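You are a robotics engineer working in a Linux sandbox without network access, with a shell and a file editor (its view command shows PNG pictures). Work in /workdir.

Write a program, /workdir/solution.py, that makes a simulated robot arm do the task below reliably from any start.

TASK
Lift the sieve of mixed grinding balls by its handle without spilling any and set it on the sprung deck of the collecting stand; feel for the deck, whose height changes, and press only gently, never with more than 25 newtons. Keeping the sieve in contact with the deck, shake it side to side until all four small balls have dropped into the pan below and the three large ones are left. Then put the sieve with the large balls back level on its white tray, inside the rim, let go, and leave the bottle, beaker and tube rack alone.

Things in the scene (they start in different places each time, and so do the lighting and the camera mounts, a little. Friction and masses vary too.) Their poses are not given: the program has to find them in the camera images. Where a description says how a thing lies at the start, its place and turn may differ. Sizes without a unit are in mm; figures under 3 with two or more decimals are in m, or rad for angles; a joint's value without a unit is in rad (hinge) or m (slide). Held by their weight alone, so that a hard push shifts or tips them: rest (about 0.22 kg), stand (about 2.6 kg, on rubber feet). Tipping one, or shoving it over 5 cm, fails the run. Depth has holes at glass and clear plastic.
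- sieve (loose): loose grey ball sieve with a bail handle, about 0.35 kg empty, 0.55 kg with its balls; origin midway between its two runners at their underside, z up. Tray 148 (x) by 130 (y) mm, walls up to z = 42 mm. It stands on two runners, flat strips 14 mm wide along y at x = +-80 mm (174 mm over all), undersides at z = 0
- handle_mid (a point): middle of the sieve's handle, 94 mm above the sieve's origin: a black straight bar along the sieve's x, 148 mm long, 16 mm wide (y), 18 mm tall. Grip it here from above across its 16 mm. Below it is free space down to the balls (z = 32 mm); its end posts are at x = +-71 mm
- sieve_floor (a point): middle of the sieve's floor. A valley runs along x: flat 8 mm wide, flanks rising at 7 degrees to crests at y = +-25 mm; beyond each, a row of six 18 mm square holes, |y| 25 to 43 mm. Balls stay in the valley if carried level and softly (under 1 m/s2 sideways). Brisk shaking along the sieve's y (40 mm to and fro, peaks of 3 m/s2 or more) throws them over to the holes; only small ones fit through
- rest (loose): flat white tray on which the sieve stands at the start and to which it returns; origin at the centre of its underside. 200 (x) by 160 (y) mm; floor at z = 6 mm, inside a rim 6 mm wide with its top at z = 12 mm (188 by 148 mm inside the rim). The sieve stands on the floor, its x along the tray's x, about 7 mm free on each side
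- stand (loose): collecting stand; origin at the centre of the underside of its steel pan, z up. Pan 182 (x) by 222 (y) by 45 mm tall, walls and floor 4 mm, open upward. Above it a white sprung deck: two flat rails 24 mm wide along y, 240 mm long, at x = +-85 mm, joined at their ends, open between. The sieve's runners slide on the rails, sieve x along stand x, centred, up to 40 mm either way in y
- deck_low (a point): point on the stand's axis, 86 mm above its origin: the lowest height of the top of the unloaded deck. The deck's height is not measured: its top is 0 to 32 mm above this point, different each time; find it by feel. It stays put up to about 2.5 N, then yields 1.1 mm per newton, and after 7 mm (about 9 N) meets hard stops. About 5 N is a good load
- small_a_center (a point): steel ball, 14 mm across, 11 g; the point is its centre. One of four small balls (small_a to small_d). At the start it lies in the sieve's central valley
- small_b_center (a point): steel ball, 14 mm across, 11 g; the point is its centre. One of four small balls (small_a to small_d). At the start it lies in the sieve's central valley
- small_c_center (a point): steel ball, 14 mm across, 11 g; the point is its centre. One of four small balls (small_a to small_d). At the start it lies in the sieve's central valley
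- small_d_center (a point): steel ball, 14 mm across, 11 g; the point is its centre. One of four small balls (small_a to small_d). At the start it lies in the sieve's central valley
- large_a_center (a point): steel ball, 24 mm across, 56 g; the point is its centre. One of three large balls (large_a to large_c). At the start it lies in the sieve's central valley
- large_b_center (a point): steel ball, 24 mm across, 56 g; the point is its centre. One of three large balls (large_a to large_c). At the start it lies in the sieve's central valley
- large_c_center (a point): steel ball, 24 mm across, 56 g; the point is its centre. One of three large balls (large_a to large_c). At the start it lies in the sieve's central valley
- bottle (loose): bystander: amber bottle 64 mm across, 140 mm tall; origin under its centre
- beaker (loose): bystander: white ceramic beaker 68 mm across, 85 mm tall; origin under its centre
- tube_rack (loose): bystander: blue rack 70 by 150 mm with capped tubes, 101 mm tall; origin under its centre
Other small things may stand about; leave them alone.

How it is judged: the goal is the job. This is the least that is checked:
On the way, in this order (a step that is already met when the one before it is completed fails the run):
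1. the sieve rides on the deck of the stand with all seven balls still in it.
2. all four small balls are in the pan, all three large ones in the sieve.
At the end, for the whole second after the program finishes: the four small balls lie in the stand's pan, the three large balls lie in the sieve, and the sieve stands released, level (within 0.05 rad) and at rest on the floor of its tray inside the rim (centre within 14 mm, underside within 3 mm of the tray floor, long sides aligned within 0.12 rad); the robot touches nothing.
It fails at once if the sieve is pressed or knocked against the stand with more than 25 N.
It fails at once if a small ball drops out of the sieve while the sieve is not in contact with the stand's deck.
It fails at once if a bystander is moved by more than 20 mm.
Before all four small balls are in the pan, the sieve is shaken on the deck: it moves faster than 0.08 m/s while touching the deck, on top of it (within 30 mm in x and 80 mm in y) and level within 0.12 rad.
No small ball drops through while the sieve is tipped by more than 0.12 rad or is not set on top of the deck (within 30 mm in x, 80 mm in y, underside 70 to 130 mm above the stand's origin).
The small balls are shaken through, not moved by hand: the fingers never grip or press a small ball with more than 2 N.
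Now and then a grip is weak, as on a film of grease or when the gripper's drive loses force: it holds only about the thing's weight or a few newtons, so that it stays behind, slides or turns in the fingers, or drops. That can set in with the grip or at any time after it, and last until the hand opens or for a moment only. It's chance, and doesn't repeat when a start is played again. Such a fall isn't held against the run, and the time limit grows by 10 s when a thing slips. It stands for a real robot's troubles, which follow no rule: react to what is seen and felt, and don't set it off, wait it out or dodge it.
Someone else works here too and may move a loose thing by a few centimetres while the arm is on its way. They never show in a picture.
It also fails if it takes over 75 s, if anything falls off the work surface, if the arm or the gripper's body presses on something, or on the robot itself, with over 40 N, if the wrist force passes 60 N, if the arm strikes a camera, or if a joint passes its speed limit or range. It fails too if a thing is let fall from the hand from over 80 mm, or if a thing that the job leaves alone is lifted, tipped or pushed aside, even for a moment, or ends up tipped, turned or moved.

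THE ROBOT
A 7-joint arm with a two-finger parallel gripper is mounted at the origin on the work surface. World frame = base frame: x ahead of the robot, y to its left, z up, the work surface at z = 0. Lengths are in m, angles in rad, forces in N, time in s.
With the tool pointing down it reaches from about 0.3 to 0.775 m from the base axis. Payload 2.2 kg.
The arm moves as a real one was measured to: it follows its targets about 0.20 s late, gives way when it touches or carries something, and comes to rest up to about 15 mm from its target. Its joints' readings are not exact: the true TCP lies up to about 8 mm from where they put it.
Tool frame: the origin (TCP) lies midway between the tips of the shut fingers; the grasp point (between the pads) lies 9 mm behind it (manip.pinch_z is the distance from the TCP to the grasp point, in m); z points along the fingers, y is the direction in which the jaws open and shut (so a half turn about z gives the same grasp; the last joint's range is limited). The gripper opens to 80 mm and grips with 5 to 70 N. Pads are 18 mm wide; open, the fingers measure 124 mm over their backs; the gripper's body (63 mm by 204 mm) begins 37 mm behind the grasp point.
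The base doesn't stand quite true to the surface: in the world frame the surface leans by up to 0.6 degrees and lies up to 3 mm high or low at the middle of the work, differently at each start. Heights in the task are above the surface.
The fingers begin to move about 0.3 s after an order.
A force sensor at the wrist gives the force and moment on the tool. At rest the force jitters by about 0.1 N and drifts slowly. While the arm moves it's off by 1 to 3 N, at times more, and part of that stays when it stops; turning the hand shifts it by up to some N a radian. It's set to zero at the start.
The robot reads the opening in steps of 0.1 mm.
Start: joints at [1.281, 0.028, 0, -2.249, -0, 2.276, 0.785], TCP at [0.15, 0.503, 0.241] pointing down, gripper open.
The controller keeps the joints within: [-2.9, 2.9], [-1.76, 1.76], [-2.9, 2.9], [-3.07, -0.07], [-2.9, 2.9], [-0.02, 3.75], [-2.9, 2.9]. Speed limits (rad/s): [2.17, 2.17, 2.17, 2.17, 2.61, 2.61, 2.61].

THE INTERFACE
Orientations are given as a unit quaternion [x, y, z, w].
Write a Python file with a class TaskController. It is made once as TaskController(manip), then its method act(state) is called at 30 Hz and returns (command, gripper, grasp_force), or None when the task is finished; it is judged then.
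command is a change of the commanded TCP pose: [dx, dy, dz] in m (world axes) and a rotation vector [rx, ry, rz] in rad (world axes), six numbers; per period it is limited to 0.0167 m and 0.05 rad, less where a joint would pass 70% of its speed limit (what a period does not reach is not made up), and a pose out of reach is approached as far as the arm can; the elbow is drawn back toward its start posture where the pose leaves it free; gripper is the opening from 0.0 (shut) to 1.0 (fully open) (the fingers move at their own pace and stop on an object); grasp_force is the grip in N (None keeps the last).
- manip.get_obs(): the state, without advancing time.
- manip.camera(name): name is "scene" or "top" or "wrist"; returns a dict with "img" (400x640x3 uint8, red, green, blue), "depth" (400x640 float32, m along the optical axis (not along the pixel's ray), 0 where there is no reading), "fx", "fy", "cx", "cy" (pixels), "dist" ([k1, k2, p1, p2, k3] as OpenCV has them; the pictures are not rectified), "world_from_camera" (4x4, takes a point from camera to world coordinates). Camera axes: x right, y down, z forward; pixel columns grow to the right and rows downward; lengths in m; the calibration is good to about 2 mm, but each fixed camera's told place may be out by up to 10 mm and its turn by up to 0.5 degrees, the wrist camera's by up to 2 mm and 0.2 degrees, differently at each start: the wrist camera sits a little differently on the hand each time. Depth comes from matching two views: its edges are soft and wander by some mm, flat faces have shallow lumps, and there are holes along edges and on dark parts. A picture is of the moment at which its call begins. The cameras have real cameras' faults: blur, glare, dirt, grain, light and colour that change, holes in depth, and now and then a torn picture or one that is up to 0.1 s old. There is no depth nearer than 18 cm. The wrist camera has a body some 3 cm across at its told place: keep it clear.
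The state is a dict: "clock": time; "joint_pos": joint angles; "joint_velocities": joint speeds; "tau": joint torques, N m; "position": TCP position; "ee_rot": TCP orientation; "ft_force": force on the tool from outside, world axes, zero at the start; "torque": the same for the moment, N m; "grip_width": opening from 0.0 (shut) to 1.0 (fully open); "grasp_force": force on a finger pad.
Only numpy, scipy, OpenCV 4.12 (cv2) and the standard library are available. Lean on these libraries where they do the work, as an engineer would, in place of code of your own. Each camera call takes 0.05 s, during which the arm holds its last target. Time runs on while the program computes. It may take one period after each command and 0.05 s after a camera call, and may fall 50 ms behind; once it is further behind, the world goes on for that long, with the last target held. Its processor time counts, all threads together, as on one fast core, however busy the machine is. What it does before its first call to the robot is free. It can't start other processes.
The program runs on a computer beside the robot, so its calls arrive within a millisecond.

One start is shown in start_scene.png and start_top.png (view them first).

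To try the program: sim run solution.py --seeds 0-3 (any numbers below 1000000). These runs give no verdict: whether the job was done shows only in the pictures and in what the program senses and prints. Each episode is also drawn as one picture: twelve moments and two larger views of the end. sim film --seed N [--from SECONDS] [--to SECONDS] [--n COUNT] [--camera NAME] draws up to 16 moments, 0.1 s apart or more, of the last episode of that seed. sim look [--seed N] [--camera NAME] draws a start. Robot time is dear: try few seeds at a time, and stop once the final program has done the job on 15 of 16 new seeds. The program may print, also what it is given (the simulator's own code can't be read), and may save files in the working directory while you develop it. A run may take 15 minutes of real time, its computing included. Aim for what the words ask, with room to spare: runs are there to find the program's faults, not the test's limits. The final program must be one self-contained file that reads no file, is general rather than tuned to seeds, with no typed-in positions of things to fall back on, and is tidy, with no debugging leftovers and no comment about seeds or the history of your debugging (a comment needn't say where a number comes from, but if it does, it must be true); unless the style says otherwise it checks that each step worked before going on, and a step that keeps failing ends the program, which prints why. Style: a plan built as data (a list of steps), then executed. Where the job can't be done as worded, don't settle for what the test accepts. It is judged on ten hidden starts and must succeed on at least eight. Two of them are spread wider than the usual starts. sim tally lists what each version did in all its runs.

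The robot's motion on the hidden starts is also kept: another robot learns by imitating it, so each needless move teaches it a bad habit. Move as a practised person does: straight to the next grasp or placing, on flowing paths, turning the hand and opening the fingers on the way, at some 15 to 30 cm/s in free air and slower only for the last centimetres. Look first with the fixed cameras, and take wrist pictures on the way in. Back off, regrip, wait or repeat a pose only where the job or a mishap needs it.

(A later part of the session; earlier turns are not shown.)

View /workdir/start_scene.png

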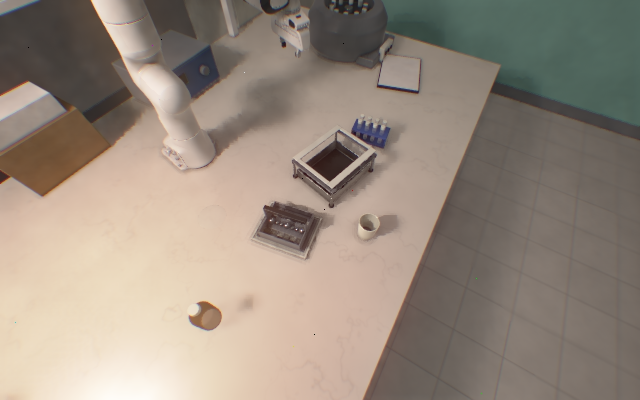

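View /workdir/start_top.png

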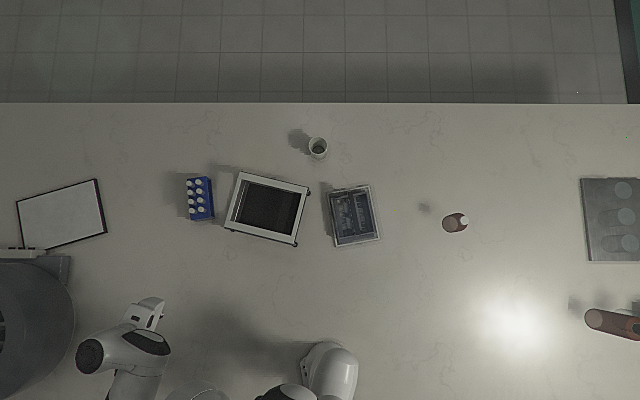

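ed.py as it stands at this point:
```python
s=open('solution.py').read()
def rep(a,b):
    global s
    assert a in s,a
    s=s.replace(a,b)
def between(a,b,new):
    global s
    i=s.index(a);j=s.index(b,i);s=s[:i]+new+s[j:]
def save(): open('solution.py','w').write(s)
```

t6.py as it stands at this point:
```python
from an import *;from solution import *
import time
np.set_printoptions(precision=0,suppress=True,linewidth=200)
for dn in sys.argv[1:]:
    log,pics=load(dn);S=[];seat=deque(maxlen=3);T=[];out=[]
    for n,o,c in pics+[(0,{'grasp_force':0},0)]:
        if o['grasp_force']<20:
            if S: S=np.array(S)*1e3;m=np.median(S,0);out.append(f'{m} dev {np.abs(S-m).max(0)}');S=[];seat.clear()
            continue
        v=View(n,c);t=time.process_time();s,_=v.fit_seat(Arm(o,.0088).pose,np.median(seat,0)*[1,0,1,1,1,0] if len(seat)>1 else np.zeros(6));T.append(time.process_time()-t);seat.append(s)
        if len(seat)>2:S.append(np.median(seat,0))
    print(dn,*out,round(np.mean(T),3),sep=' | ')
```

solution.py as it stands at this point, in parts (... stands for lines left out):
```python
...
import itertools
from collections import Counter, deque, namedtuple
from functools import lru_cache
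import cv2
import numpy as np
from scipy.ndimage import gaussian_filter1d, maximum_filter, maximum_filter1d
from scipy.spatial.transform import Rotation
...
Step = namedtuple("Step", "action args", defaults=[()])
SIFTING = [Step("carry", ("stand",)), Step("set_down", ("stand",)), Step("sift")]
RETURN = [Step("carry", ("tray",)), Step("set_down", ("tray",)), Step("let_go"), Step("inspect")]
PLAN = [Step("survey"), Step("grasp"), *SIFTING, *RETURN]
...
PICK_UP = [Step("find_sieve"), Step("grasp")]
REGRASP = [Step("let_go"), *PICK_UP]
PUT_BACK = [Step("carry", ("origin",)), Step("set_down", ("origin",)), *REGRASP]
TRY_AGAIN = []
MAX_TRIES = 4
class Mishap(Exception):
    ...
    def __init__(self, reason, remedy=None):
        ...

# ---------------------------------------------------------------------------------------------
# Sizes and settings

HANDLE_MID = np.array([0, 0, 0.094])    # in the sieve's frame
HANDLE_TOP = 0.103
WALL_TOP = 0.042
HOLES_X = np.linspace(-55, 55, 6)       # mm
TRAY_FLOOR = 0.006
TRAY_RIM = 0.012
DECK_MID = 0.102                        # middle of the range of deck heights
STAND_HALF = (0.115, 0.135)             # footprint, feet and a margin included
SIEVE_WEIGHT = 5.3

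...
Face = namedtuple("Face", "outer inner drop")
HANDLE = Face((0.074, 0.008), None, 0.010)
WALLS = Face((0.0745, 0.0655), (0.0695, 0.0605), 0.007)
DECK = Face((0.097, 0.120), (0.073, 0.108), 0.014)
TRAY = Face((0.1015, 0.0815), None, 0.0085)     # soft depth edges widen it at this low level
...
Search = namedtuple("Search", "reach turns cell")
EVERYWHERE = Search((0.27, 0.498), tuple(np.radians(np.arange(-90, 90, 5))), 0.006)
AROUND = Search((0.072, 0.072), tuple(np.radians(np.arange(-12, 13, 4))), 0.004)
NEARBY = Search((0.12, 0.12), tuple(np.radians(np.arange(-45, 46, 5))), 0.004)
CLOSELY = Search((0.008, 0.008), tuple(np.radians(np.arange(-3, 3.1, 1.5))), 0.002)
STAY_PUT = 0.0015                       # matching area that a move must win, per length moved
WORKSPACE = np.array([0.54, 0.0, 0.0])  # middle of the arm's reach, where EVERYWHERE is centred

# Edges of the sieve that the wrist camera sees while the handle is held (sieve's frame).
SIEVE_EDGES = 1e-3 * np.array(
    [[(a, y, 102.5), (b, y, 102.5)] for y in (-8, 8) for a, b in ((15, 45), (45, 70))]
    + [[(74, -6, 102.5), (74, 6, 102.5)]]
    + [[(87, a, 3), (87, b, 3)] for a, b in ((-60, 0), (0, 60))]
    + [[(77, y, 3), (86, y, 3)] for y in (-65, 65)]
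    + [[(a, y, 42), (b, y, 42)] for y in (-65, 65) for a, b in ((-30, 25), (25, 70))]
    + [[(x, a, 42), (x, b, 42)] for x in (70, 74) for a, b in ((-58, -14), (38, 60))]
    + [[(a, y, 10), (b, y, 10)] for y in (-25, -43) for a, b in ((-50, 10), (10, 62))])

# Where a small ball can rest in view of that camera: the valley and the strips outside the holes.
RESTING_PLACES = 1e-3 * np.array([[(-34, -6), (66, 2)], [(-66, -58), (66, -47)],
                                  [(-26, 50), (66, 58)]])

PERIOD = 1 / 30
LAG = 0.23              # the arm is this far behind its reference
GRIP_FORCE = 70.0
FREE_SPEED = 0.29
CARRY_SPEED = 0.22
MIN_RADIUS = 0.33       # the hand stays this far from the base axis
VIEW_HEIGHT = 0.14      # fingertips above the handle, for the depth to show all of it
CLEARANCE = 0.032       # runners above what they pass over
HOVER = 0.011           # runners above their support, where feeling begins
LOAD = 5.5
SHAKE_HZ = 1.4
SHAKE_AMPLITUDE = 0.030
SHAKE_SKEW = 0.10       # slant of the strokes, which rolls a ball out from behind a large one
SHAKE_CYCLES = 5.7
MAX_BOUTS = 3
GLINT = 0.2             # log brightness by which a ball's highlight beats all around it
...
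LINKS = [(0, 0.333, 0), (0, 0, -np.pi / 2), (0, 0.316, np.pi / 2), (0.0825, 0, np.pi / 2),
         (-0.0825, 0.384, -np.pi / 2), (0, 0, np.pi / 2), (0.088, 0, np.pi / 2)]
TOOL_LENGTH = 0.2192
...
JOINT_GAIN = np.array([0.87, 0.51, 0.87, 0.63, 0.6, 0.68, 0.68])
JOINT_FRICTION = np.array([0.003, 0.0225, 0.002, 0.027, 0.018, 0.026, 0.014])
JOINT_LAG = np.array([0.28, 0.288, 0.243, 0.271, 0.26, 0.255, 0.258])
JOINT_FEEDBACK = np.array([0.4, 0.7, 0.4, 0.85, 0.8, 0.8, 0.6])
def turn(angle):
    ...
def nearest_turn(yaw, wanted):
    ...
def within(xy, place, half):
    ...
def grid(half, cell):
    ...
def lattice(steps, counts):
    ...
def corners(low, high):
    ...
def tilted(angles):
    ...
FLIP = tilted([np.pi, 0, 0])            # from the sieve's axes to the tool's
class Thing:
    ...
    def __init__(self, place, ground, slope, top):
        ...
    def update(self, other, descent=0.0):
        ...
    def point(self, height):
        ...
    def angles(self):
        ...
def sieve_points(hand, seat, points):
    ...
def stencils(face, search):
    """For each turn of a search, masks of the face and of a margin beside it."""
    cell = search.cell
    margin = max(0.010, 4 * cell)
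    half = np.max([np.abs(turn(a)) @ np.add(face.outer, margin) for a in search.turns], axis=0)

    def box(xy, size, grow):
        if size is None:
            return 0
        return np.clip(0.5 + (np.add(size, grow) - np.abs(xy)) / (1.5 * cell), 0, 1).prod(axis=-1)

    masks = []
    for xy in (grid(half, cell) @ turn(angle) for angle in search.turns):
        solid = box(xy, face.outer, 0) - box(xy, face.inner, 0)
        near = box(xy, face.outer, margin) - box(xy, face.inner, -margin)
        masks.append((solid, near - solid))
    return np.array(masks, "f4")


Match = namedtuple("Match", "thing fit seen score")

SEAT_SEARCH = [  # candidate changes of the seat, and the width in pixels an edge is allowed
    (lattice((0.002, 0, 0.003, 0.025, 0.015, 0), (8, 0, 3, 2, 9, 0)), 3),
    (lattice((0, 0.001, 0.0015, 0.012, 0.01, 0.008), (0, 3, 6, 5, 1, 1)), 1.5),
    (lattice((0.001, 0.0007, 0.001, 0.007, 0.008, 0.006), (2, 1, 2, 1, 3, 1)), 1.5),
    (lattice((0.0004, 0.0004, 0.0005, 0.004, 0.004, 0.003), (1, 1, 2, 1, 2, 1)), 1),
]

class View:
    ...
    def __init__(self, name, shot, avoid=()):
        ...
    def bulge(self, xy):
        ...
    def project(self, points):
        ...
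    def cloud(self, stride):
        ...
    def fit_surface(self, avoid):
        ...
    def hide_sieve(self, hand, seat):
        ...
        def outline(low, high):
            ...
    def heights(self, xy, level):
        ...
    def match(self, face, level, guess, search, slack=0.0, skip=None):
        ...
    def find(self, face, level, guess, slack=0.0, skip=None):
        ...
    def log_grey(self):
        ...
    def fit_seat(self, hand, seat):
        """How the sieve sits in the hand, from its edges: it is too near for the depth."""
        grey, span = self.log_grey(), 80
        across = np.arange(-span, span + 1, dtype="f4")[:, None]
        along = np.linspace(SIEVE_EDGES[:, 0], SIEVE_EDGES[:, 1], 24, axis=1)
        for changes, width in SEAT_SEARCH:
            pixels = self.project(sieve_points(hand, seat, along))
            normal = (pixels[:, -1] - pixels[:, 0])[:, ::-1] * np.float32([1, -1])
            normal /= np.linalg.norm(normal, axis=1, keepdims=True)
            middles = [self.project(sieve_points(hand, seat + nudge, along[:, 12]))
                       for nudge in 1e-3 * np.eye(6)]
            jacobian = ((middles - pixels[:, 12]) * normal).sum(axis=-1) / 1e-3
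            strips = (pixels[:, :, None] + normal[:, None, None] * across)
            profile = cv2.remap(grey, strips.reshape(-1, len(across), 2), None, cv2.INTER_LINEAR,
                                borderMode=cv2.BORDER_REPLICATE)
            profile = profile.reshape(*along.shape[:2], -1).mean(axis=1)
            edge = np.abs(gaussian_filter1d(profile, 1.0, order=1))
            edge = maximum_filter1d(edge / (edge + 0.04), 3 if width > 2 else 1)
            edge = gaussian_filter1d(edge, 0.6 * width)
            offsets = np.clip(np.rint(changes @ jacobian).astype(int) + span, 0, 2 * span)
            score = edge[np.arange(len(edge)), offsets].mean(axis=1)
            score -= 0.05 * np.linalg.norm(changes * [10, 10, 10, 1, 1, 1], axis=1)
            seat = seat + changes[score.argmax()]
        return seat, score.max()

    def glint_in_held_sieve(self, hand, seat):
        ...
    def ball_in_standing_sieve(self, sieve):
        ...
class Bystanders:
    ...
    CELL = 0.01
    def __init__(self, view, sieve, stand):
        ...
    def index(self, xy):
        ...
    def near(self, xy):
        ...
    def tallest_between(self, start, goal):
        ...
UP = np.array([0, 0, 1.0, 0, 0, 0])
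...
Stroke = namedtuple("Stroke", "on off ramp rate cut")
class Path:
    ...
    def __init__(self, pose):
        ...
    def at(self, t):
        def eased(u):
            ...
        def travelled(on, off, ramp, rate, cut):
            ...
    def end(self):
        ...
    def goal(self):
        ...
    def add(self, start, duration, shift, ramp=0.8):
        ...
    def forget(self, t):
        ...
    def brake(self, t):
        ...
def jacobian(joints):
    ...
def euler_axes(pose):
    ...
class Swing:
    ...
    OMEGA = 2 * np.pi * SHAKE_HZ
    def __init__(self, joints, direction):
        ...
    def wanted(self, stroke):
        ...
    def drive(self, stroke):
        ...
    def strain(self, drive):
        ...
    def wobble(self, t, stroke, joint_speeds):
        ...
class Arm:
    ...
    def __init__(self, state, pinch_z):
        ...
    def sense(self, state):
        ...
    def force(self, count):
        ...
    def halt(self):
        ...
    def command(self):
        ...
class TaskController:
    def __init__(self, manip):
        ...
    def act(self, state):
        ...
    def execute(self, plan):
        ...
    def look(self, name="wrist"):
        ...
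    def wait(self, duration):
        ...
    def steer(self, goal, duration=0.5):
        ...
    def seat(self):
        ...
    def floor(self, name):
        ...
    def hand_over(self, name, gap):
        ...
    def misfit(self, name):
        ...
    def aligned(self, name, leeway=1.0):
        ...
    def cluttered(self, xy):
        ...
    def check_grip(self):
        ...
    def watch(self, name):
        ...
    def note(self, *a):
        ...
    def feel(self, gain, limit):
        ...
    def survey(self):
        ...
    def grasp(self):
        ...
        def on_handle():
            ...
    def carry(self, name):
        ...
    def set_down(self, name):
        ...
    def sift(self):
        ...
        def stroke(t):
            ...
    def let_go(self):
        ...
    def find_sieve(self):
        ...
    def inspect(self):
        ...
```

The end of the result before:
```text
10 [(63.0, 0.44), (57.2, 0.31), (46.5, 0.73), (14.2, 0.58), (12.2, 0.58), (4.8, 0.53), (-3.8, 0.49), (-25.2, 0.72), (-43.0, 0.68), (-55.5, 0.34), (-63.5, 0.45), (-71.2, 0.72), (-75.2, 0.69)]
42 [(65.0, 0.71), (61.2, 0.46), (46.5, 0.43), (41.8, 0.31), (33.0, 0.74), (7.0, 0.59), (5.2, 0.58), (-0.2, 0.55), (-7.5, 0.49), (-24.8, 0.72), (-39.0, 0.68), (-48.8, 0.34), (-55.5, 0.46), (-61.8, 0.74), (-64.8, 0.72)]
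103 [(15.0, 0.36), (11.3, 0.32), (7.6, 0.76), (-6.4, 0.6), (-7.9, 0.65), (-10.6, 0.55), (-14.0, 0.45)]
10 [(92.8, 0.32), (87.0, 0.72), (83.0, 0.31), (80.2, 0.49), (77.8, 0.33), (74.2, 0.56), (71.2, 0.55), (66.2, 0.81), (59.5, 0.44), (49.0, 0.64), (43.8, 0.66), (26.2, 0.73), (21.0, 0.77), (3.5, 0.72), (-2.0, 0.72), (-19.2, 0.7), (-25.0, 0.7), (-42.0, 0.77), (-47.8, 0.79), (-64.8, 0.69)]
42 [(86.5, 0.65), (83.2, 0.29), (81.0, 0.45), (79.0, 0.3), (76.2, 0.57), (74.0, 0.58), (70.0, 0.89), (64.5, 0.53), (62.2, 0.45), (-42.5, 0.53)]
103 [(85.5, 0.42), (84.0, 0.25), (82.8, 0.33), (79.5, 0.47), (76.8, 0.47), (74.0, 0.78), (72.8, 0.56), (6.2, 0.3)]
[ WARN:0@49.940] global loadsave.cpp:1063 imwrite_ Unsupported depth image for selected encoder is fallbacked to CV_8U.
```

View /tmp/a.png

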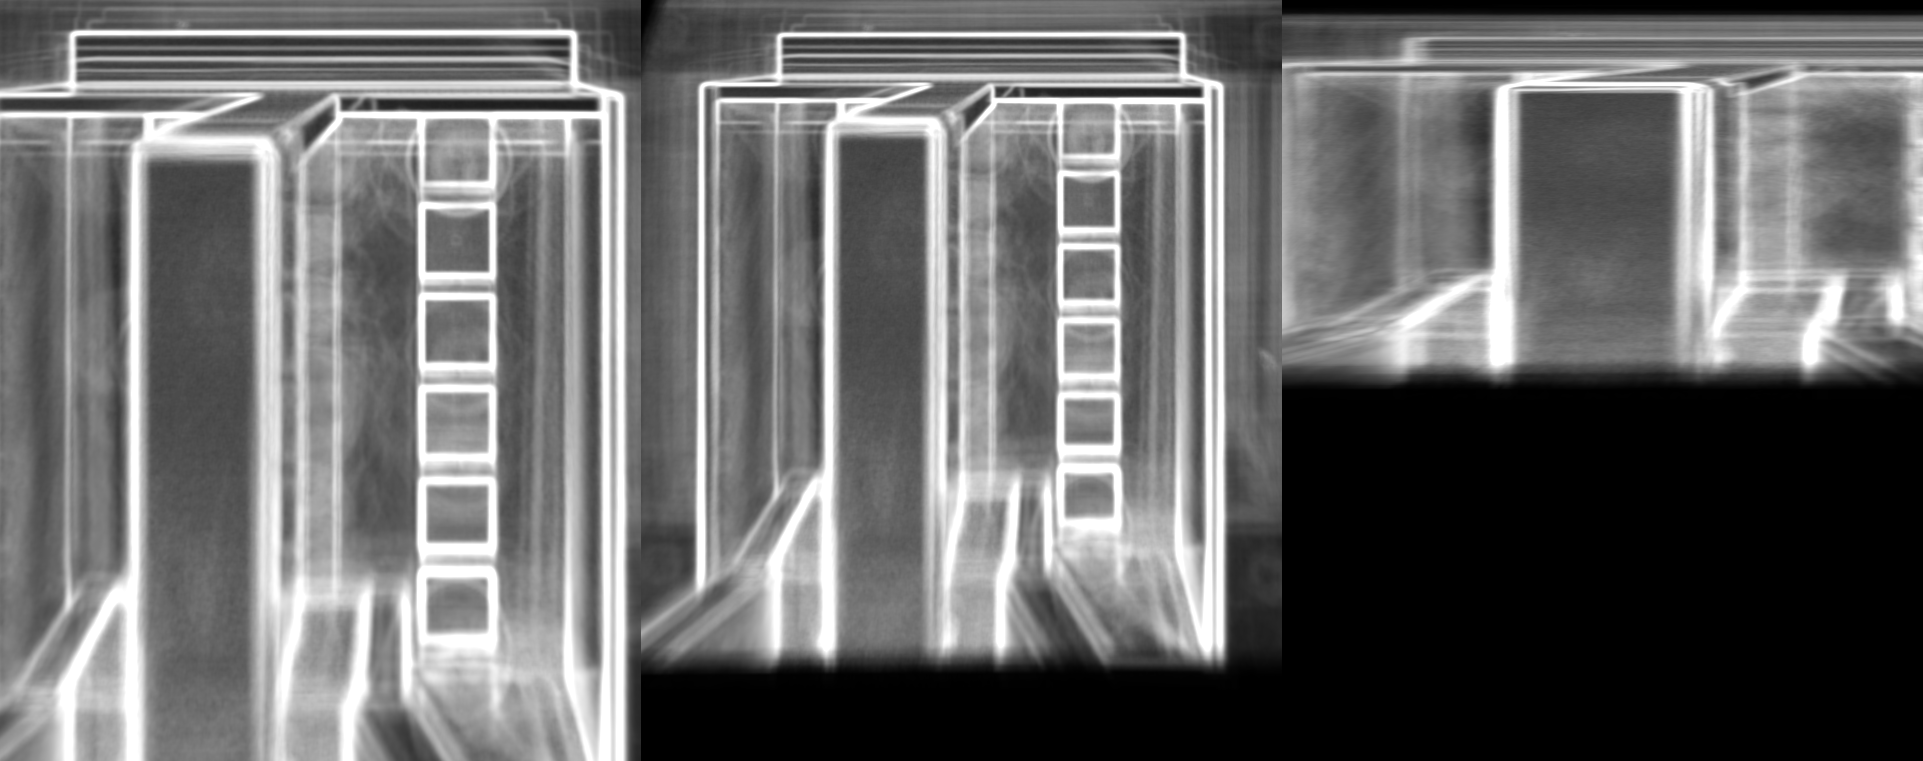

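```bash
cd /workdir; export OPENBLAS_NUM_THREADS=1; python3 - <<'E'
from ed import *
between('SIEVE_EDGES = ','\n\n','''SIEVE_EDGES = 1e-3 * np.array(
    [[(a, y, z), (b, y, z)] for y, z in ((7.7, 103), (-7.7, 103), (-8, 85.5))       # handle
     for a, b in ((20, 45), (45, 66))]
    + [[(74, -6, 102.5), (74, 6, 102.5)]]
    + [[(87, a, 3), (87, b, 3)] for a, b in ((-60, 0), (0, 60))]                    # runner
    + [[(77, y, 3), (86, y, 3)] for y in (-65, 65)]
    + [[(a, y, 42), (b, y, 42)] for y in (-65, -61.7, 61.3, 65)                     # walls
       for a, b in ((-30, 25), (25, 68))]
    + [[(x, a, 42), (x, b, 42)] for x in (70, 74) for a, b in ((-58, -14), (38, 60))]
    + [[(a, y, 10), (b, y, 10)] for y in (-25, -43) for a, b in ((-50, 10), (10, 62))]  # holes
    + [[(x + side, -41, 10), (x + side, -27, 10)] for x in HOLES_X[1:4] for side in (-9, 9)])''')
rep('np.linspace(-55, 55, 6)    ','np.linspace(-57, 57, 6)    ')
between('    (lattice((0.002, 0, 0.003','\n]\n','''    (lattice((0.0015, 0, 0.003, 0, 0.012, 0), (10, 0, 3, 0, 11, 0)), 3),
    (lattice((0, 0.0006, 0.0012, 0.009, 0, 0.008), (0, 4, 8, 7, 0, 1)), 2),
    (lattice((0.0007, 0.0005, 0.001, 0, 0.006, 0), (3, 1, 2, 0, 5, 0)), 1.5),
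    (lattice((0.0004, 0.0003, 0.0005, 0.004, 0.003, 0.003), (1, 1, 1, 1, 1, 1)), 1),''')
rep('3 if width > 2 else 1','3 if width >= 2 else 1')
save()
E
cat > r6.sh <<'E'
L=($(ls data | grep run_ | cut -c5-10)); for i in 0 1 2 3; do python3 t6.py $(for k in ${!L[@]}; do [ $((k%4)) = $i ] && echo ${L[k]}; done) > /tmp/o$i & done; wait; cat /tmp/o[0-3] | sort
E
bash r6.sh
```

```text
174594 | [-3. -1.  0.  2. 69.  0.] dev [  5.   1.   8.  21. 108.   8.] | 0.024
174771 | [ -5.   1.   0.  -6. 111.  -3.] dev [  7.   1.  10.  44. 108.  11.] | 0.024
181624 | [-2. -1. -0. -3. -9.  5.] dev [ 1.  1.  3.  9.  9. 10.] | 0.025
181678 | [-3.  0.  3. -5.  5.  0.] dev [ 0.  0.  0.  4. 78.  5.] | 0.024
181711 | [-3. -1.  4. -8.  3.  0.] dev [  1.   0.   0.   9. 156.   5.] | 0.024
187205 | [-3.  0. -1. -0. -1. -3.] dev [0. 0. 1. 4. 9. 8.] | 0.024
187236 | [-3. -1.  1.  4. -6. -4.] dev [ 3.  0.  3. 17. 27.  9.] | 0.025
187260 | [-5. -1.  1. -5. -9. -3.] dev [ 0.  2.  4. 31. 15.  8.] | 0.024
188967 | [ -2.  -2.   2.  -1. -14.   5.] dev [ 1.  0.  1.  8. 15. 10.] | 0.025
189036 | [-3. -1.  3. -4. -9. -3.] dev [1. 1. 1. 9. 6. 8.] | 0.025
189359 | [ -3.  -1.  -0.   0. -10.   0.] dev [0. 0. 2. 8. 6. 8.] | [ -0.  -1.  -2.   9. -10.   0.] dev [ 0.  0.  3. 22.  9.  5.] | 0.024
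192329 | [ -3.   0.   1.   4. -11.   5.] dev [0. 0. 1. 4. 6. 6.] | 0.023
192397 | [-4. -1.  2. -5. -4.  0.] dev [ 0.  1.  1. 12.  8.  8.] | 0.023
192462 | [-3. -1.  2.  3. -3.  5.] dev [ 0.  1.  0.  8. 12.  8.] | 0.022
192493 | [-3. -0. -2.  3. -6.  3.] dev [0. 0. 0. 8. 6. 6.] | 0.024
193040 | [ -5.  -1.  -1.   1. -12.   8.] dev [ 1.  0.  1.  6. 12.  8.] | 0.023
193128 | [-4. -1.  1.  2. -9.  5.] dev [0. 0. 1. 8. 6. 8.] | 0.023
194786 | [-4. -2.  1.  0.  1.  3.] dev [0. 0. 0. 0. 2. 0.] | [ 1. -2. -2.  5. -9.  3.] dev [ 1.  0.  1.  4. 12.  3.] | 0.024
195455 | [  1.  -2.   1.   2. -10.  -3.] dev [3. 0. 0. 2. 8. 0.] | [-0. -1. -1.  4. -2.  0.] dev [0. 0. 1. 4. 6. 5.] | 0.021
195998 | [ -0.   1.   1.   2. -15.   3.] dev [ 1.  0.  1.  5. 12.  3.] | [ 1.  1. -3.  4. 18.  5.] dev [ 1.  0.  0.  4. 12.  3.] | 0.024
196527 | [-2. -1.  3.  0. -6.  5.] dev [ 5.  0.  0.  0. 12.  2.] | [ 0. -1. -1.  4. -3.  3.] dev [0. 0. 1. 4. 6. 6.] | 0.024
198023 | [ 0. -1.  0.  0. -6.  8.] dev [ 0.  0.  0.  5. 12.  8.] | [ 1. -1. -0.  5. -3.  0.] dev [0. 0. 0. 0. 0. 5.] | 0.023
198655 | [ 2.  1. -1.  5. -3.  0.] dev [ 3.  0.  3.  5. 12.  5.] | 0.025
199173 | [-1. -1.  1.  1. -6.  0.] dev [0. 0. 1. 5. 6. 5.] | 0.023
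200015 | [-1.  0.  3. -4. -6.  0.] dev [0. 0. 0. 0. 3. 3.] | [ 1.  0. -1. 42. -2.  5.] dev [0. 0. 0. 5. 3. 5.] | [ 2.  0. -2.  5. -6.  0.] dev [0. 0. 1. 4. 3. 5.] | 0.025
```

```bash
cd /workdir; export OPENBLAS_NUM_THREADS=1; sed -i 's/score -= 0.05 \* np.linalg.norm(changes/score -= 0.2 * np.linalg.norm(changes/' solution.py; bash r6.sh; cat solution.py
```

```text
174594 | [-3. -1.  0.  4. 69. -3.] dev [  6.   4.   7.   9. 111.  11.] | 0.022
174771 | [ -5.   0.   0.  -5. 111.   0.] dev [  1.   0.   1.  27. 108.   8.] | 0.024
181624 | [-2. -1. -0. -3. -6.  5.] dev [ 0.  1.  3. 10.  6.  6.] | 0.023
181678 | [-3.  0.  3. -5.  8.  0.] dev [ 0.  0.  1.  4. 72.  5.] | 0.024
181711 | [-3. -1.  4. -9.  3.  0.] dev [ 6.  0.  5. 17. 84.  3.] | 0.024
187205 | [-3.  0. -1. -0. -4. -3.] dev [ 0.  1.  1.  4.  9. 11.] | 0.025
187236 | [-3. -1.  1.  0. -6. -3.] dev [ 3.  0.  1. 13. 27.  8.] | 0.024
187260 | [ -5.  -1.   1.  -5. -12.  -3.] dev [0. 1. 1. 8. 9. 6.] | 0.024
188967 | [ -2.  -2.   2.  -1. -15.   5.] dev [ 1.  0.  1.  9. 12.  5.] | 0.024
189036 | [-3. -1.  3. -4. -9. -5.] dev [1. 0. 1. 8. 9. 8.] | 0.024
189359 | [ -3.  -1.  -0.   0. -10.   0.] dev [0. 0. 2. 8. 6. 8.] | [-0. -1. -2. 10. -9.  0.] dev [ 0.  1.  1. 10.  9.  5.] | 0.02
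192329 | [-3.  0.  1.  4. -9.  5.] dev [0. 1. 1. 4. 9. 5.] | 0.024
192397 | [-4. -1.  2. -2. -4.  0.] dev [ 0.  1.  4. 31.  8.  5.] | 0.022
192462 | [-3. -1.  2.  3. -3.  5.] dev [0. 1. 1. 8. 9. 8.] | 0.024
192493 | [-3. -0. -2.  3. -6.  3.] dev [0. 0. 0. 8. 3. 6.] | 0.023
193040 | [-5. -1. -1.  3. -9.  8.] dev [ 1.  0.  1.  8. 18.  8.] | 0.024
193128 | [-3. -1.  2.  4. -9.  5.] dev [0. 0. 0. 4. 3. 8.] | 0.024
194786 | [-4. -2.  1.  0.  1.  3.] dev [0. 0. 0. 0. 2. 0.] | [ 1. -2. -2.  5. -9.  3.] dev [ 1.  0.  1.  4. 15.  6.] | 0.025
195455 | [  1.  -2.   1.   2. -10.  -3.] dev [3. 0. 0. 2. 8. 0.] | [-1. -1. -1.  8. -9.  3.] dev [0. 0. 1. 4. 6. 6.] | 0.025
195998 | [ -0.   1.   1.   2. -12.   3.] dev [0. 0. 1. 4. 6. 3.] | [ 1.  1. -3.  4. 18.  4.] dev [0. 0. 0. 4. 3. 4.] | 0.024
196527 | [-2. -1.  3.  0. -6.  5.] dev [ 5.  0.  0.  4. 12.  2.] | [ 0. -1. -1.  4. -3.  3.] dev [0. 0. 1. 4. 6. 6.] | 0.024
198023 | [ 0. -1.  0.  0. -6.  8.] dev [ 0.  0.  0.  5. 12.  8.] | [ 1. -1. -0.  5. -3.  0.] dev [0. 0. 0. 0. 0. 5.] | 0.023
198655 | [ 2.  1. -1.  5. -3.  0.] dev [2. 0. 3. 8. 6. 5.] | 0.024
199173 | [-1. -1.  1.  0. -6.  0.] dev [0. 0. 1. 4. 6. 5.] | 0.025
200015 | [-1.  0.  3. -4. -6.  2.] dev [0. 0. 0. 0. 6. 4.] | [ 1.  0. -1. 38. -3.  5.] dev [0. 0. 0. 9. 3. 5.] | [ 2.  0. -2.  5. -6.  0.] dev [0. 0. 0. 4. 3. 5.] | 0.025
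"""Sift the small grinding balls into the stand's pan and put the sieve back on its tray.

The fixed cameras find the sieve and the stand. From then on the wrist camera measures the
target and the sieve's seat in the fingers in the same picture, so that the arm's own errors
cancel, and the wrist force finds the deck and the tray floor. The job is the list PLAN; a step
whose check fails raises a Mishap that names the steps which put it right.

Lengths are in m, angles in rad, forces in N. A "place" is (x, y, yaw) on the work surface.
"""
import itertools
from collections import Counter, deque, namedtuple
from functools import lru_cache

import cv2
import numpy as np
from scipy.ndimage import gaussian_filter1d, maximum_filter, maximum_filter1d
from scipy.spatial.transform import Rotation

cv2.setNumThreads(1)

# ---------------------------------------------------------------------------------------------
# The plan

Step = namedtuple("Step", "action args", defaults=[()])

SIFTING = [Step("carry", ("stand",)), Step("set_down", ("stand",)), Step("sift")]
RETURN = [Step("carry", ("tray",)), Step("set_down", ("tray",)), Step("let_go"), Step("inspect")]
PLAN = [Step("survey"), Step("grasp"), *SIFTING, *RETURN]

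# Remedies. After one, the plan resumes with SIFTING, or with RETURN once the sifting is done.
PICK_UP = [Step("find_sieve"), Step("grasp")]
REGRASP = [Step("let_go"), *PICK_UP]
PUT_BACK = [Step("carry", ("origin",)), Step("set_down", ("origin",)), *REGRASP]
TRY_AGAIN = []
MAX_TRIES = 4


class Mishap(Exception):
    """A failed check, with the steps that put it right, or None if nothing does."""

    def __init__(self, reason, remedy=None):
        super().__init__(reason)
        self.remedy = remedy


# ---------------------------------------------------------------------------------------------
# Sizes and settings

HANDLE_MID = np.array([0, 0, 0.094])    # in the sieve's frame
HANDLE_TOP = 0.103
WALL_TOP = 0.042
HOLES_X = np.linspace(-57, 57, 6)       # mm
TRAY_FLOOR = 0.006
TRAY_RIM = 0.012
DECK_MID = 0.102                        # middle of the range of deck heights
STAND_HALF = (0.115, 0.135)             # footprint, feet and a margin included
SIEVE_WEIGHT = 5.3

# A level face as the depth shows it: half sizes of its outline and of its opening, and how far
# below its top a reading still belongs to it.
Face = namedtuple("Face", "outer inner drop")
HANDLE = Face((0.074, 0.008), None, 0.010)
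WALLS = Face((0.0745, 0.0655), (0.0695, 0.0605), 0.007)
DECK = Face((0.097, 0.120), (0.073, 0.108), 0.014)
TRAY = Face((0.1015, 0.0815), None, 0.0085)     # soft depth edges widen it at this low level

# A search for a face: how far from the guess, at which turns, on what grid.
Search = namedtuple("Search", "reach turns cell")
EVERYWHERE = Search((0.27, 0.498), tuple(np.radians(np.arange(-90, 90, 5))), 0.006)
AROUND = Search((0.072, 0.072), tuple(np.radians(np.arange(-12, 13, 4))), 0.004)
NEARBY = Search((0.12, 0.12), tuple(np.radians(np.arange(-45, 46, 5))), 0.004)
CLOSELY = Search((0.008, 0.008), tuple(np.radians(np.arange(-3, 3.1, 1.5))), 0.002)
STAY_PUT = 0.0015                       # matching area that a move must win, per length moved
WORKSPACE = np.array([0.54, 0.0, 0.0])  # middle of the arm's reach, where EVERYWHERE is centred

# Edges of the sieve that the wrist camera sees while the handle is held (sieve's frame).
SIEVE_EDGES = 1e-3 * np.array(
    [[(a, y, z), (b, y, z)] for y, z in ((7.7, 103), (-7.7, 103), (-8, 85.5))       # handle
     for a, b in ((20, 45), (45, 66))]
    + [[(74, -6, 102.5), (74, 6, 102.5)]]
    + [[(87, a, 3), (87, b, 3)] for a, b in ((-60, 0), (0, 60))]                    # runner
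    + [[(77, y, 3), (86, y, 3)] for y in (-65, 65)]
    + [[(a, y, 42), (b, y, 42)] for y in (-65, -61.7, 61.3, 65)                     # walls
       for a, b in ((-30, 25), (25, 68))]
    + [[(x, a, 42), (x, b, 42)] for x in (70, 74) for a, b in ((-58, -14), (38, 60))]
    + [[(a, y, 10), (b, y, 10)] for y in (-25, -43) for a, b in ((-50, 10), (10, 62))]  # holes
    + [[(x + side, -41, 10), (x + side, -27, 10)] for x in HOLES_X[1:4] for side in (-9, 9)])

# Where a small ball can rest in view of that camera: the valley and the strips outside the holes.
RESTING_PLACES = 1e-3 * np.array([[(-34, -6), (66, 2)], [(-66, -58), (66, -47)],
                                  [(-26, 50), (66, 58)]])

PERIOD = 1 / 30
LAG = 0.23              # the arm is this far behind its reference
GRIP_FORCE = 70.0
FREE_SPEED = 0.29
CARRY_SPEED = 0.22
MIN_RADIUS = 0.33       # the hand stays this far from the base axis
VIEW_HEIGHT = 0.14      # fingertips above the handle, for the depth to show all of it
CLEARANCE = 0.032       # runners above what they pass over
HOVER = 0.011           # runners above their support, where feeling begins
LOAD = 5.5
SHAKE_HZ = 1.4
SHAKE_AMPLITUDE = 0.030
SHAKE_SKEW = 0.10       # slant of the strokes, which rolls a ball out from behind a large one
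SHAKE_CYCLES = 5.7
MAX_BOUTS = 3
GLINT = 0.2             # log brightness by which a ball's highlight beats all around it

# The arm: modified Denavit-Hartenberg (a, d, alpha), and the last joint's distance to the TCP.
LINKS = [(0, 0.333, 0), (0, 0, -np.pi / 2), (0, 0.316, np.pi / 2), (0.0825, 0, np.pi / 2),
         (-0.0825, 0.384, -np.pi / 2), (0, 0, np.pi / 2), (0.088, 0, np.pi / 2)]
TOOL_LENGTH = 0.2192
# Each joint answers a sine at SHAKE_HZ with gain * (amplitude - friction), lag seconds late.
JOINT_GAIN = np.array([0.87, 0.51, 0.87, 0.63, 0.6, 0.68, 0.68])
JOINT_FRICTION = np.array([0.003, 0.0225, 0.002, 0.027, 0.018, 0.026, 0.014])
JOINT_LAG = np.array([0.28, 0.288, 0.243, 0.271, 0.26, 0.255, 0.258])
JOINT_FEEDBACK = np.array([0.4, 0.7, 0.4, 0.85, 0.8, 0.8, 0.6])


# ---------------------------------------------------------------------------------------------
# Geometry

def turn(angle):
    c, s = np.cos(angle), np.sin(angle)
    return np.array([[c, -s], [s, c]])


def nearest_turn(yaw, wanted):
    """Of yaw and its half turns, the one nearest to wanted."""
    return wanted + (yaw - wanted + np.pi / 2) % np.pi - np.pi / 2


def within(xy, place, half):
    return (np.abs((xy - place[:2]) @ turn(place[2])) <= half).all(axis=-1)


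def grid(half, cell):
    nx, ny = np.round(np.asarray(half) / cell).astype(int)
    return cell * np.dstack(np.meshgrid(np.arange(-nx, nx + 1), np.arange(-ny, ny + 1),
                                        indexing="ij"))


def lattice(steps, counts):
    return np.array(list(itertools.product(*(s * np.arange(-n, n + 1)
                                             for s, n in zip(steps, counts)))))


def corners(low, high):
    return np.array(list(itertools.product(*zip(low, high))))


def tilted(angles):
    return Rotation.from_euler("xyz", angles)


FLIP = tilted([np.pi, 0, 0])            # from the sieve's axes to the tool's


class Thing:
    """Where a thing stands: the median of its latest sightings, or a first rough guess.

    ground is the world height of the surface there, slope its gradient, and top the height of
    the thing's top face above it.
    """

    def __init__(self, place, ground, slope, top):
        self.place, self.ground, self.slope, self.top = place, ground, slope, top
        self.sightings = deque(maxlen=3)

    def update(self, other, descent=0.0):
        """Add a sighting. A slope in it is mostly the camera's own unknown tilt, which
        displaces what it sees in proportion to the descent that the hand has yet to make."""
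        place = other.place - np.r_[other.slope * descent, 0]
        self.sightings.append(np.r_[place, other.ground, other.slope, other.top])
        middle = np.median(self.sightings, axis=0)
        self.place, self.ground, self.slope, self.top = middle[:3], middle[3], middle[4:6], middle[6]

    def point(self, height):
        return np.r_[self.place[:2], self.ground + height]

    @property
    def angles(self):
        """Roll, pitch and yaw of a body that stands flat there."""
        along, across = self.slope @ turn(self.place[2])
        return np.array([across, -along, self.place[2]])


def sieve_points(hand, seat, points):
    """World positions of points of the sieve.

    hand is the grasp point and the roll, pitch and yaw of the hand, zero when it points down;
    seat is the shift and turn of the handle's middle away from that pose.
    """
    local = (points - HANDLE_MID) @ tilted(seat[3:]).as_matrix().T + seat[:3]
    return local @ tilted(hand[3:]).as_matrix().T + hand[:3]


# ---------------------------------------------------------------------------------------------
# Seeing

@lru_cache(maxsize=None)
def stencils(face, search):
    """For each turn of a search, masks of the face and of a margin beside it."""
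    cell = search.cell
    margin = max(0.010, 4 * cell)
    half = np.max([np.abs(turn(a)) @ np.add(face.outer, margin) for a in search.turns], axis=0)

    def box(xy, size, grow):
        if size is None:
            return 0
        return np.clip(0.5 + (np.add(size, grow) - np.abs(xy)) / (1.5 * cell), 0, 1).prod(axis=-1)

    masks = []
    for xy in (grid(half, cell) @ turn(angle) for angle in search.turns):
        solid = box(xy, face.outer, 0) - box(xy, face.inner, 0)
        near = box(xy, face.outer, margin) - box(xy, face.inner, -margin)
        masks.append((solid, near - solid))
    return np.array(masks, "f4")


Match = namedtuple("Match", "thing fit seen score")

SEAT_SEARCH = [  # candidate changes of the seat, and the width in pixels an edge is allowed
    (lattice((0.0015, 0, 0.003, 0, 0.012, 0), (10, 0, 3, 0, 11, 0)), 3),
    (lattice((0, 0.0006, 0.0012, 0.009, 0, 0.008), (0, 4, 8, 7, 0, 1)), 2),
    (lattice((0.0007, 0.0005, 0.001, 0, 0.006, 0), (3, 1, 2, 0, 5, 0)), 1.5),
    (lattice((0.0004, 0.0003, 0.0005, 0.004, 0.003, 0.003), (1, 1, 1, 1, 1, 1)), 1),
]


class View:
    """One picture, with the height of every pixel above the work surface."""

    rays = {}

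    def __init__(self, name, shot, avoid=()):
        self.img, self.dist, depth = shot["img"], shot["dist"], shot["depth"]
        self.focal = np.array([shot["fx"], shot["fy"]])
        self.centre = np.array([shot["cx"], shot["cy"]])
        self.axes, self.eye = shot["world_from_camera"][:3, :3], shot["world_from_camera"][:3, 3]
        if name not in self.rays:
            xy = (np.dstack(np.indices(depth.shape)[::-1]) - self.centre) / self.focal
            self.rays[name] = np.dstack([xy / self.bulge(xy), np.ones(depth.shape)]).astype("f4")
        rays = self.rays[name]
        self.depth, self.name = depth, name
        self.plane = self.fit_surface(avoid)
        up = np.r_[-self.plane[:2], 1]
        self.height = (rays @ (up @ self.axes).astype("f4")) * depth
        self.height += up @ self.eye - self.plane[2]
        self.height[depth <= 0] = np.nan

    def bulge(self, xy):
        r2 = np.minimum((xy * xy).sum(axis=-1, keepdims=True), 2)
        return 1 + r2 * (self.dist[0] + r2 * (self.dist[1] + r2 * self.dist[4]))

    def project(self, points):
        p = (points - self.eye) @ self.axes
        xy = p[..., :2] / p[..., 2:]
        return (xy * self.bulge(xy) * self.focal + self.centre).astype("f4")

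    def cloud(self, stride):
        rays, depth = self.rays[self.name][::stride, ::stride], self.depth[::stride, ::stride]
        return (rays * depth[..., None])[depth > 0] @ self.axes.T + self.eye

    def fit_surface(self, avoid):
        """The plane of the work surface, leaving out the places in avoid."""
        p = self.cloud(6)
        keep = (np.abs(p[:, 2]) < 0.035) & within(p[:, :2], WORKSPACE, (0.45, 0.65))
        for place in avoid:
            keep &= ~within(p[:, :2], place, STAND_HALF)
        if keep.sum() < 100:
            return np.zeros(3)
        basis, z = np.c_[p[keep, :2], np.ones(keep.sum())], p[keep, 2]
        plane = np.array([0, 0, np.median(z)])
        for tolerance in (0.012, 0.006, 0.003, 0.003):
            on = np.abs(basis @ plane - z) < tolerance
            plane = np.linalg.lstsq(basis[on], z[on], rcond=None)[0]
        return plane

    def hide_sieve(self, hand, seat):
        """Discard the depth on and just beside the held sieve, but not through its holes."""
        def outline(low, high):
            points = sieve_points(hand, seat, 1e-3 * corners(low, high))
            return cv2.convexHull(self.project(points).astype(np.int32))

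        mask = np.zeros(self.height.shape, np.uint8)
        cv2.fillConvexPoly(mask, outline((-74, -65, 0), (74, 65, 42)), 1)
        cv2.fillConvexPoly(mask, outline((-87, -65, 0), (87, 65, 4)), 1)
        for x in HOLES_X:
            cv2.fillConvexPoly(mask, outline((x - 7, -41, 8), (x + 7, -27, 8)), 0)
        self.height[cv2.dilate(mask, np.ones((5, 5), np.uint8)) > 0] = np.nan
< truncated lines 318-743 >
...und.thing, gap)
        self.note("watch", seat, score, found, self.misfit(name))
        return view, hand

    def note(self, *a):
        pass

    def feel(self, gain, limit):
        """Move up or down toward the wanted load for one period; returns the load."""
        load = self.arm.force(3) - self.hanging_force
        self.arm.path.base = self.arm.path.base + UP * PERIOD * np.clip(gain * (load - LOAD),
                                                                        -limit, limit)
        return load

    # -- steps --------------------------------------------------------------------------------

    def survey(self):
        """Find the stand and the sieve with a fixed camera."""
        for name in ("top", "scene", "top", "scene"):
            view, _ = self.look(name)
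            deck = view.match(DECK, DECK_MID, WORKSPACE, EVERYWHERE, slack=0.026)
            handle = view.match(HANDLE, HANDLE_TOP, WORKSPACE, EVERYWHERE, slack=0.022,
                                skip=lambda xy: within(xy, deck.thing.place, STAND_HALF))
            self.note("survey", deck, handle)
            if min(deck.fit, handle.fit) > 0.6 and min(deck.seen, handle.seen) > 0.4:
                break
            yield
        else:
            raise Mishap("the fixed cameras do not show the sieve and the stand")
        sieve, stand = handle.thing.place, deck.thing.place
        sieve[2] = nearest_turn(sieve[2], np.arctan2(sieve[1], sieve[0]))
        stand[2] = nearest_turn(stand[2], sieve[2])
        flat = np.zeros(2)
        self.sieve = Thing(sieve, 0.0, flat, TRAY_FLOOR + HANDLE_TOP)
        self.supports = {"tray": Thing(sieve.copy(), 0.0, flat, TRAY_RIM),
                         "stand": Thing(stand, 0.0, flat, deck.thing.top + 0.005)}
        self.bystanders = Bystanders(view, sieve, stand)

    def grasp(self):
        """Fly to the handle, correcting from the wrist camera on the way in, and grip it."""
        arm = self.arm

        def on_handle():
            return np.r_[self.sieve.point(self.sieve.top - HANDLE_TOP + HANDLE_MID[2]),
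                         self.sieve.angles]

        drop = (VIEW_HEIGHT + 0.02) * UP
        start, shift = arm.path.goal, on_handle() + drop - arm.path.goal
        travel = np.linalg.norm(shift[:3]) / FREE_SPEED + 0.7
        arm.path.add(arm.time, travel, shift, ramp=0.7)
        arm.path.add(arm.time + travel - 0.55, 1.4, -drop, ramp=0.65)
        innermost = min(np.linspace(start, start + shift, 20)[:, :2], key=np.linalg.norm)
        bow = np.r_[innermost * max(MIN_RADIUS / np.linalg.norm(innermost) - 1, 0), np.zeros(4)]
        arm.path.add(arm.time, travel / 2, bow)
        arm.path.add(arm.time + travel / 2, travel / 2, -bow)
        arrival = arm.path.end
        arm.opening, arm.trimming[:] = 1.0, 1
        yield from self.wait(travel - 0.5)
        empty_force = arm.force(30)

        while arm.time < arrival - 0.3:
            view, hand = self.look()
            base, descent = self.sieve.top - HANDLE_TOP, hand[2] - on_handle()[2]
            if descent > 0.085:
                found = view.find(HANDLE, self.sieve.top, self.sieve.place)
                if found.fit > 0.75 and found.seen > 0.4:
                    self.sieve.update(found.thing, descent)
                    tray = view.find(TRAY, TRAY_RIM, self.supports["tray"].place,
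                                     skip=self.cluttered)
                    if tray.fit > 0.75 and tray.seen > 0.1:
                        self.supports["tray"].update(tray.thing, descent)
            elif not self.sieve.sightings:
                raise Mishap("the wrist camera does not show the handle", REGRASP)
            else:
                found = view.find(WALLS, base + WALL_TOP, self.sieve.place)
                moved = np.linalg.norm(found.thing.place[:2] - self.sieve.place[:2]) > 0.006
                if found.fit > 0.6 and found.seen > 0.3 and moved:
                    self.sieve.place = found.thing.place
            self.note("grasp", found, arm.pose)
            self.steer(on_handle())
            arm.opening = 0.8
            for _ in self.wait(0.15):
                if arm.force(3) - empty_force > 10:
                    raise Mishap("the fingers met something on the way down", REGRASP)
                yield

        deadline = arrival + 1.0
        while arm.time < deadline and (np.abs(arm.pose - on_handle())[:3] > (0.007, 0.007, 0.04)).any():
            yield
        arm.opening, deadline = 0.0, arm.time + 1.5
        while arm.time < deadline and arm.state["grasp_force"] < 0.8 * GRIP_FORCE:
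            if arm.state["grip_width"] < 0.35 and arm.trimming.any():
                arm.trimming[:], empty_force = 0, arm.force(5)
            yield
        if not 0.15 < arm.state["grip_width"] < 0.25 or arm.state["grasp_force"] < GRIP_FORCE / 2:
            raise Mishap("the fingers have no firm hold of the handle", REGRASP)

        off = on_handle() - arm.pose
        expected = np.array([(off[:2] @ turn(arm.pose[5]))[0], 0, off[2], 0, off[4], 0])
        self.seats.append(expected)
        for _ in range(2):
            view, hand = self.look()
            self.seats.append(view.fit_seat(hand, expected)[0])
        self.note("seat", *self.seats)
        self.first_seat, self.last_firm, self.slipped = self.seat, arm.time, False
        self.hanging_force = empty_force - SIEVE_WEIGHT
        if self.standing_height is None:
            self.standing_height = arm.pose[2] + self.seat[2]
        if abs(self.seat[0]) > 0.012 or abs(self.seat[2]) > 0.008:
            raise Mishap("the grip is off the handle's middle", REGRASP)

    def carry(self, name):
        """Take the sieve, level and softly, to hover centred over a support."""
        arm, putting_back = self.arm, name == "origin"
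        name = self.origin if putting_back else name
        start, goal = arm.path.goal, self.hand_over(name, HOVER)
        distance = np.linalg.norm((goal - start)[:2])
        misfit = self.misfit(name)
        if name == "stand" and abs(misfit[2]) < HOVER and self.aligned(name, 1.7):
            return

        near = np.abs(misfit[:2]).max() < 0.06
        if near and putting_back:
            for _ in self.wait(0.4):    # a sieve that is staying behind leaves the fingers now
                self.check_grip()
                yield
            if self.misfit(name)[2] < HOVER:
                return
            self.steer(goal, 0.6 + abs(start[2] - goal[2]) / 0.12)
        else:
            if near:
                top = self.floor(name) + (0 if name == "stand" else 0.06)
            else:
                top = max(self.supports["stand"].top, self.bystanders.tallest_between(start, goal))
            cruise = goal[2] - HOVER - self.floor(name) + top + CLEARANCE
            rise, fall = cruise - start[2], cruise - goal[2]
            rising, falling = 0.55 + abs(rise) / 0.2, 0.65 + fall / 0.17
            travel = max(distance / CARRY_SPEED + 0.8, 1.0)
            set_off = arm.time + max(rising * np.interp(distance, (0.28, 0.4), (0.5, 0.36)), 0.4)
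            arm.path.add(arm.time, rising, rise * UP)
            arm.path.add(set_off, travel, (goal - start) * (1 - UP))
            arm.path.add(set_off + travel - 0.45, falling, -fall * UP)
        arrival, arm.trimming[:] = arm.path.end, 1

        while True:
            for _ in self.wait(0.17):
                self.check_grip()
                yield
            self.watch(name)
            self.check_grip()
            if self.slipped and not putting_back and not near:
                if np.linalg.norm((arm.path.at(arm.time) - start)[:2]) < 0.03:
                    raise Mishap("the sieve slips in the fingers", PUT_BACK)
            self.steer(self.hand_over(name, HOVER))
            leeway = np.interp(arm.time - arrival, (1, 2), (1, 2))
            if arm.time > arrival and self.supports[name].sightings and self.aligned(name, leeway):
                break
            if arm.time > arrival + 3:
                raise Mishap(f"the sieve does not settle over the {name}", TRY_AGAIN)
        if not near:
            self.hanging_force = arm.force(45)

    def set_down(self, name):
        """Lower by feel until the support takes the sieve's weight."""
        arm, putting_back = self.arm, name == "origin"
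        name = self.origin if putting_back else name
        arm.trimming[2] = 0
        deadline, next_look, load = arm.time + 4, arm.time + 0.2, 0
        while load < LOAD - 1:
            self.check_grip()
            load = self.feel(0.01, 0.028 if name == "stand" else 0.018)
            if load > 2:
                arm.trimming[:] = 0
            if arm.time > next_look and name == "stand":
                self.watch(name)
                next_look = arm.time + 0.2
                if not self.aligned(name, 2.2) and not putting_back:
                    raise Mishap("the sieve is not centred on the deck", TRY_AGAIN)
            if arm.time > deadline or self.misfit(name)[2] < -0.02:
                raise Mishap(f"no {name} to be felt under the sieve", TRY_AGAIN)
            yield
        self.origin = name
        self.note("down", self.misfit(name), arm.state["torque"], self.hanging_force, arm.pose[2:3] + self.seat[2] - self.standing_height)
        if putting_back:
            return
        too_high = arm.pose[2] + self.seat[2] - self.standing_height > 0.0035
        if name == "tray" and too_high and not (self.slipped or self.met_rim):
            self.met_rim = True     # a second time it is left to inspect, which has a clear view
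            raise Mishap("the sieve has come down on the tray's rim", TRY_AGAIN)
        if name == "stand" and self.slipped:
            raise Mishap("the sieve has slipped in the fingers", REGRASP)

    def sift(self):
        """Shake on the deck in bouts until the wrist camera shows no small ball."""
        arm = self.arm
        axes = tilted(self.supports["stand"].angles).as_matrix()
        swing = Swing(arm.state["joint_pos"], axes[:, 1])

        def stroke(t):
            cycle = t * SHAKE_HZ
            swell = np.clip(min(cycle / 1.6, (cycles - cycle) / 0.7), 0, 1)
            skew = np.interp(cycle, (1.5, 2, 3.2, 3.8), (0, -SHAKE_SKEW, -SHAKE_SKEW, SHAKE_SKEW))
            return swell * axes @ [skew * (-1) ** bout, 1, 0]

        for bout in range(MAX_BOUTS):
            start, cycles = arm.time, SHAKE_CYCLES
            while (t := arm.time - start) < cycles / SHAKE_HZ:
                self.check_grip()
                if self.slipped:
                    cycles = min(cycles, t * SHAKE_HZ + 0.5)
                arm.wobble = swing.wobble(t, stroke, arm.state["joint_velocities"])
                arm.trim *= [0.85, 0.85, 1, 0.85, 0.85, 0.85]   # shaking frees the joints
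                if self.feel(0.002, 0.01) > 16:
                    raise Mishap("the sieve catches on the deck", TRY_AGAIN)
                yield
            arm.wobble = np.zeros(6)
            for _ in self.wait(0.45):
                self.feel(0.002, 0.01)
                yield
            views = [self.watch("stand") for _ in range(2)]
            if self.slipped:
                raise Mishap("the sieve has slipped in the fingers", REGRASP)
            self.note("glint", [view.glint_in_held_sieve(hand, self.seat) for view, hand in views])
            if not all(view.glint_in_held_sieve(hand, self.seat) > GLINT for view, hand in views):
                break
            if abs(self.misfit("stand")[0]) > 0.006:
                raise Mishap("the sieve has wandered across the rails", TRY_AGAIN)
        self.sifted = True      # a glint that outlasts every bout is left to inspect's depth

    def let_go(self):
        """Open the fingers and rise to where the wrist camera shows the whole sieve."""
        arm = self.arm
        arm.opening, deadline = 1.0, arm.time + 1.5
        while arm.state["grip_width"] < 0.3:
            if arm.time > deadline:
                raise Mishap("the fingers do not open")
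            yield
        place, stand = self.sieve.place, self.supports["stand"]
        floor = stand.top if within(place[:2], stand.place, (0.17, 0.18)) else 0
        height = floor + HANDLE_TOP + VIEW_HEIGHT
        beside = place[:2] + turn(place[2]) @ [0, -0.035]   # the handle then hides no ball
        shift = np.r_[beside, height, 0, 0, place[2]] - arm.path.goal
        arm.path.add(arm.time, 0.55 + abs(shift[2]) / 0.24, shift * UP, ramp=0.55)
        arm.path.add(arm.time + 0.45, 0.5 + np.linalg.norm(shift[:2]) / 0.2, shift * (1 - UP))
        yield from self.wait(0.3)
        arm.trimming[:] = 1
        yield from self.wait(arm.path.end + 0.15 - arm.time)

    def find_sieve(self):
        """Look for the handle wherever a mishap has left it: on the tray, surface or stand."""
        stand = self.supports["stand"]
        levels = np.arange(HANDLE_TOP + 0.003, stand.top + HANDLE_TOP + 0.015, 0.015)
        for name in ("wrist", "wrist", "scene", "top"):
            view, _ = self.look(name)
            guess, search = (self.sieve.place, NEARBY) if name == "wrist" else (WORKSPACE, EVERYWHERE)
            matches = [view.match(HANDLE, level, guess, search, slack=0.008,
                                  skip=self.cluttered if level < stand.top + 0.04 else None)
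                       for level in levels]
            best = max(matches, key=lambda match: match.score)
            self.note("find", name, best)
            if best.fit > 0.7 and best.seen > 0.5:
                best.thing.place[2] = nearest_turn(best.thing.place[2], self.sieve.place[2])
                self.sieve = best.thing
                self.origin = "stand" if self.sieve.top > stand.top + HANDLE_TOP / 2 else "tray"
                return
            yield
        raise Mishap("no camera shows the sieve standing upright")

    def inspect(self):
        """Check from above that the sieve stands in its tray with no small ball in it."""
        tray = self.supports["tray"]
        for _ in range(3):
            view, _ = self.look()
            found = view.find(TRAY, TRAY_RIM, tray.place, skip=self.cluttered)
            handle = view.find(HANDLE, TRAY_FLOOR + HANDLE_TOP, self.sieve.place)
            if found.fit > 0.75 and found.seen > 0.1:
                tray.sightings.clear()
                tray.update(found.thing)
            sieve = handle.thing
            off = np.r_[(sieve.place - tray.place)[:2] @ turn(tray.place[2]),
                        sieve.place[2] - tray.place[2], sieve.top - HANDLE_TOP - TRAY_FLOOR]
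            seated = handle.fit > 0.7 and (np.abs(off) < (0.010, 0.013, 0.09, 0.0022)).all()
            ball = handle.fit > 0.7 and view.ball_in_standing_sieve(sieve)
            self.note("inspect", found, handle, off, ball)
            if seated and not ball:
                return
            yield
        self.sifted = not ball
        raise Mishap("a small ball is still in the sieve" if ball
                     else "the sieve does not stand in its tray", PICK_UP)
```

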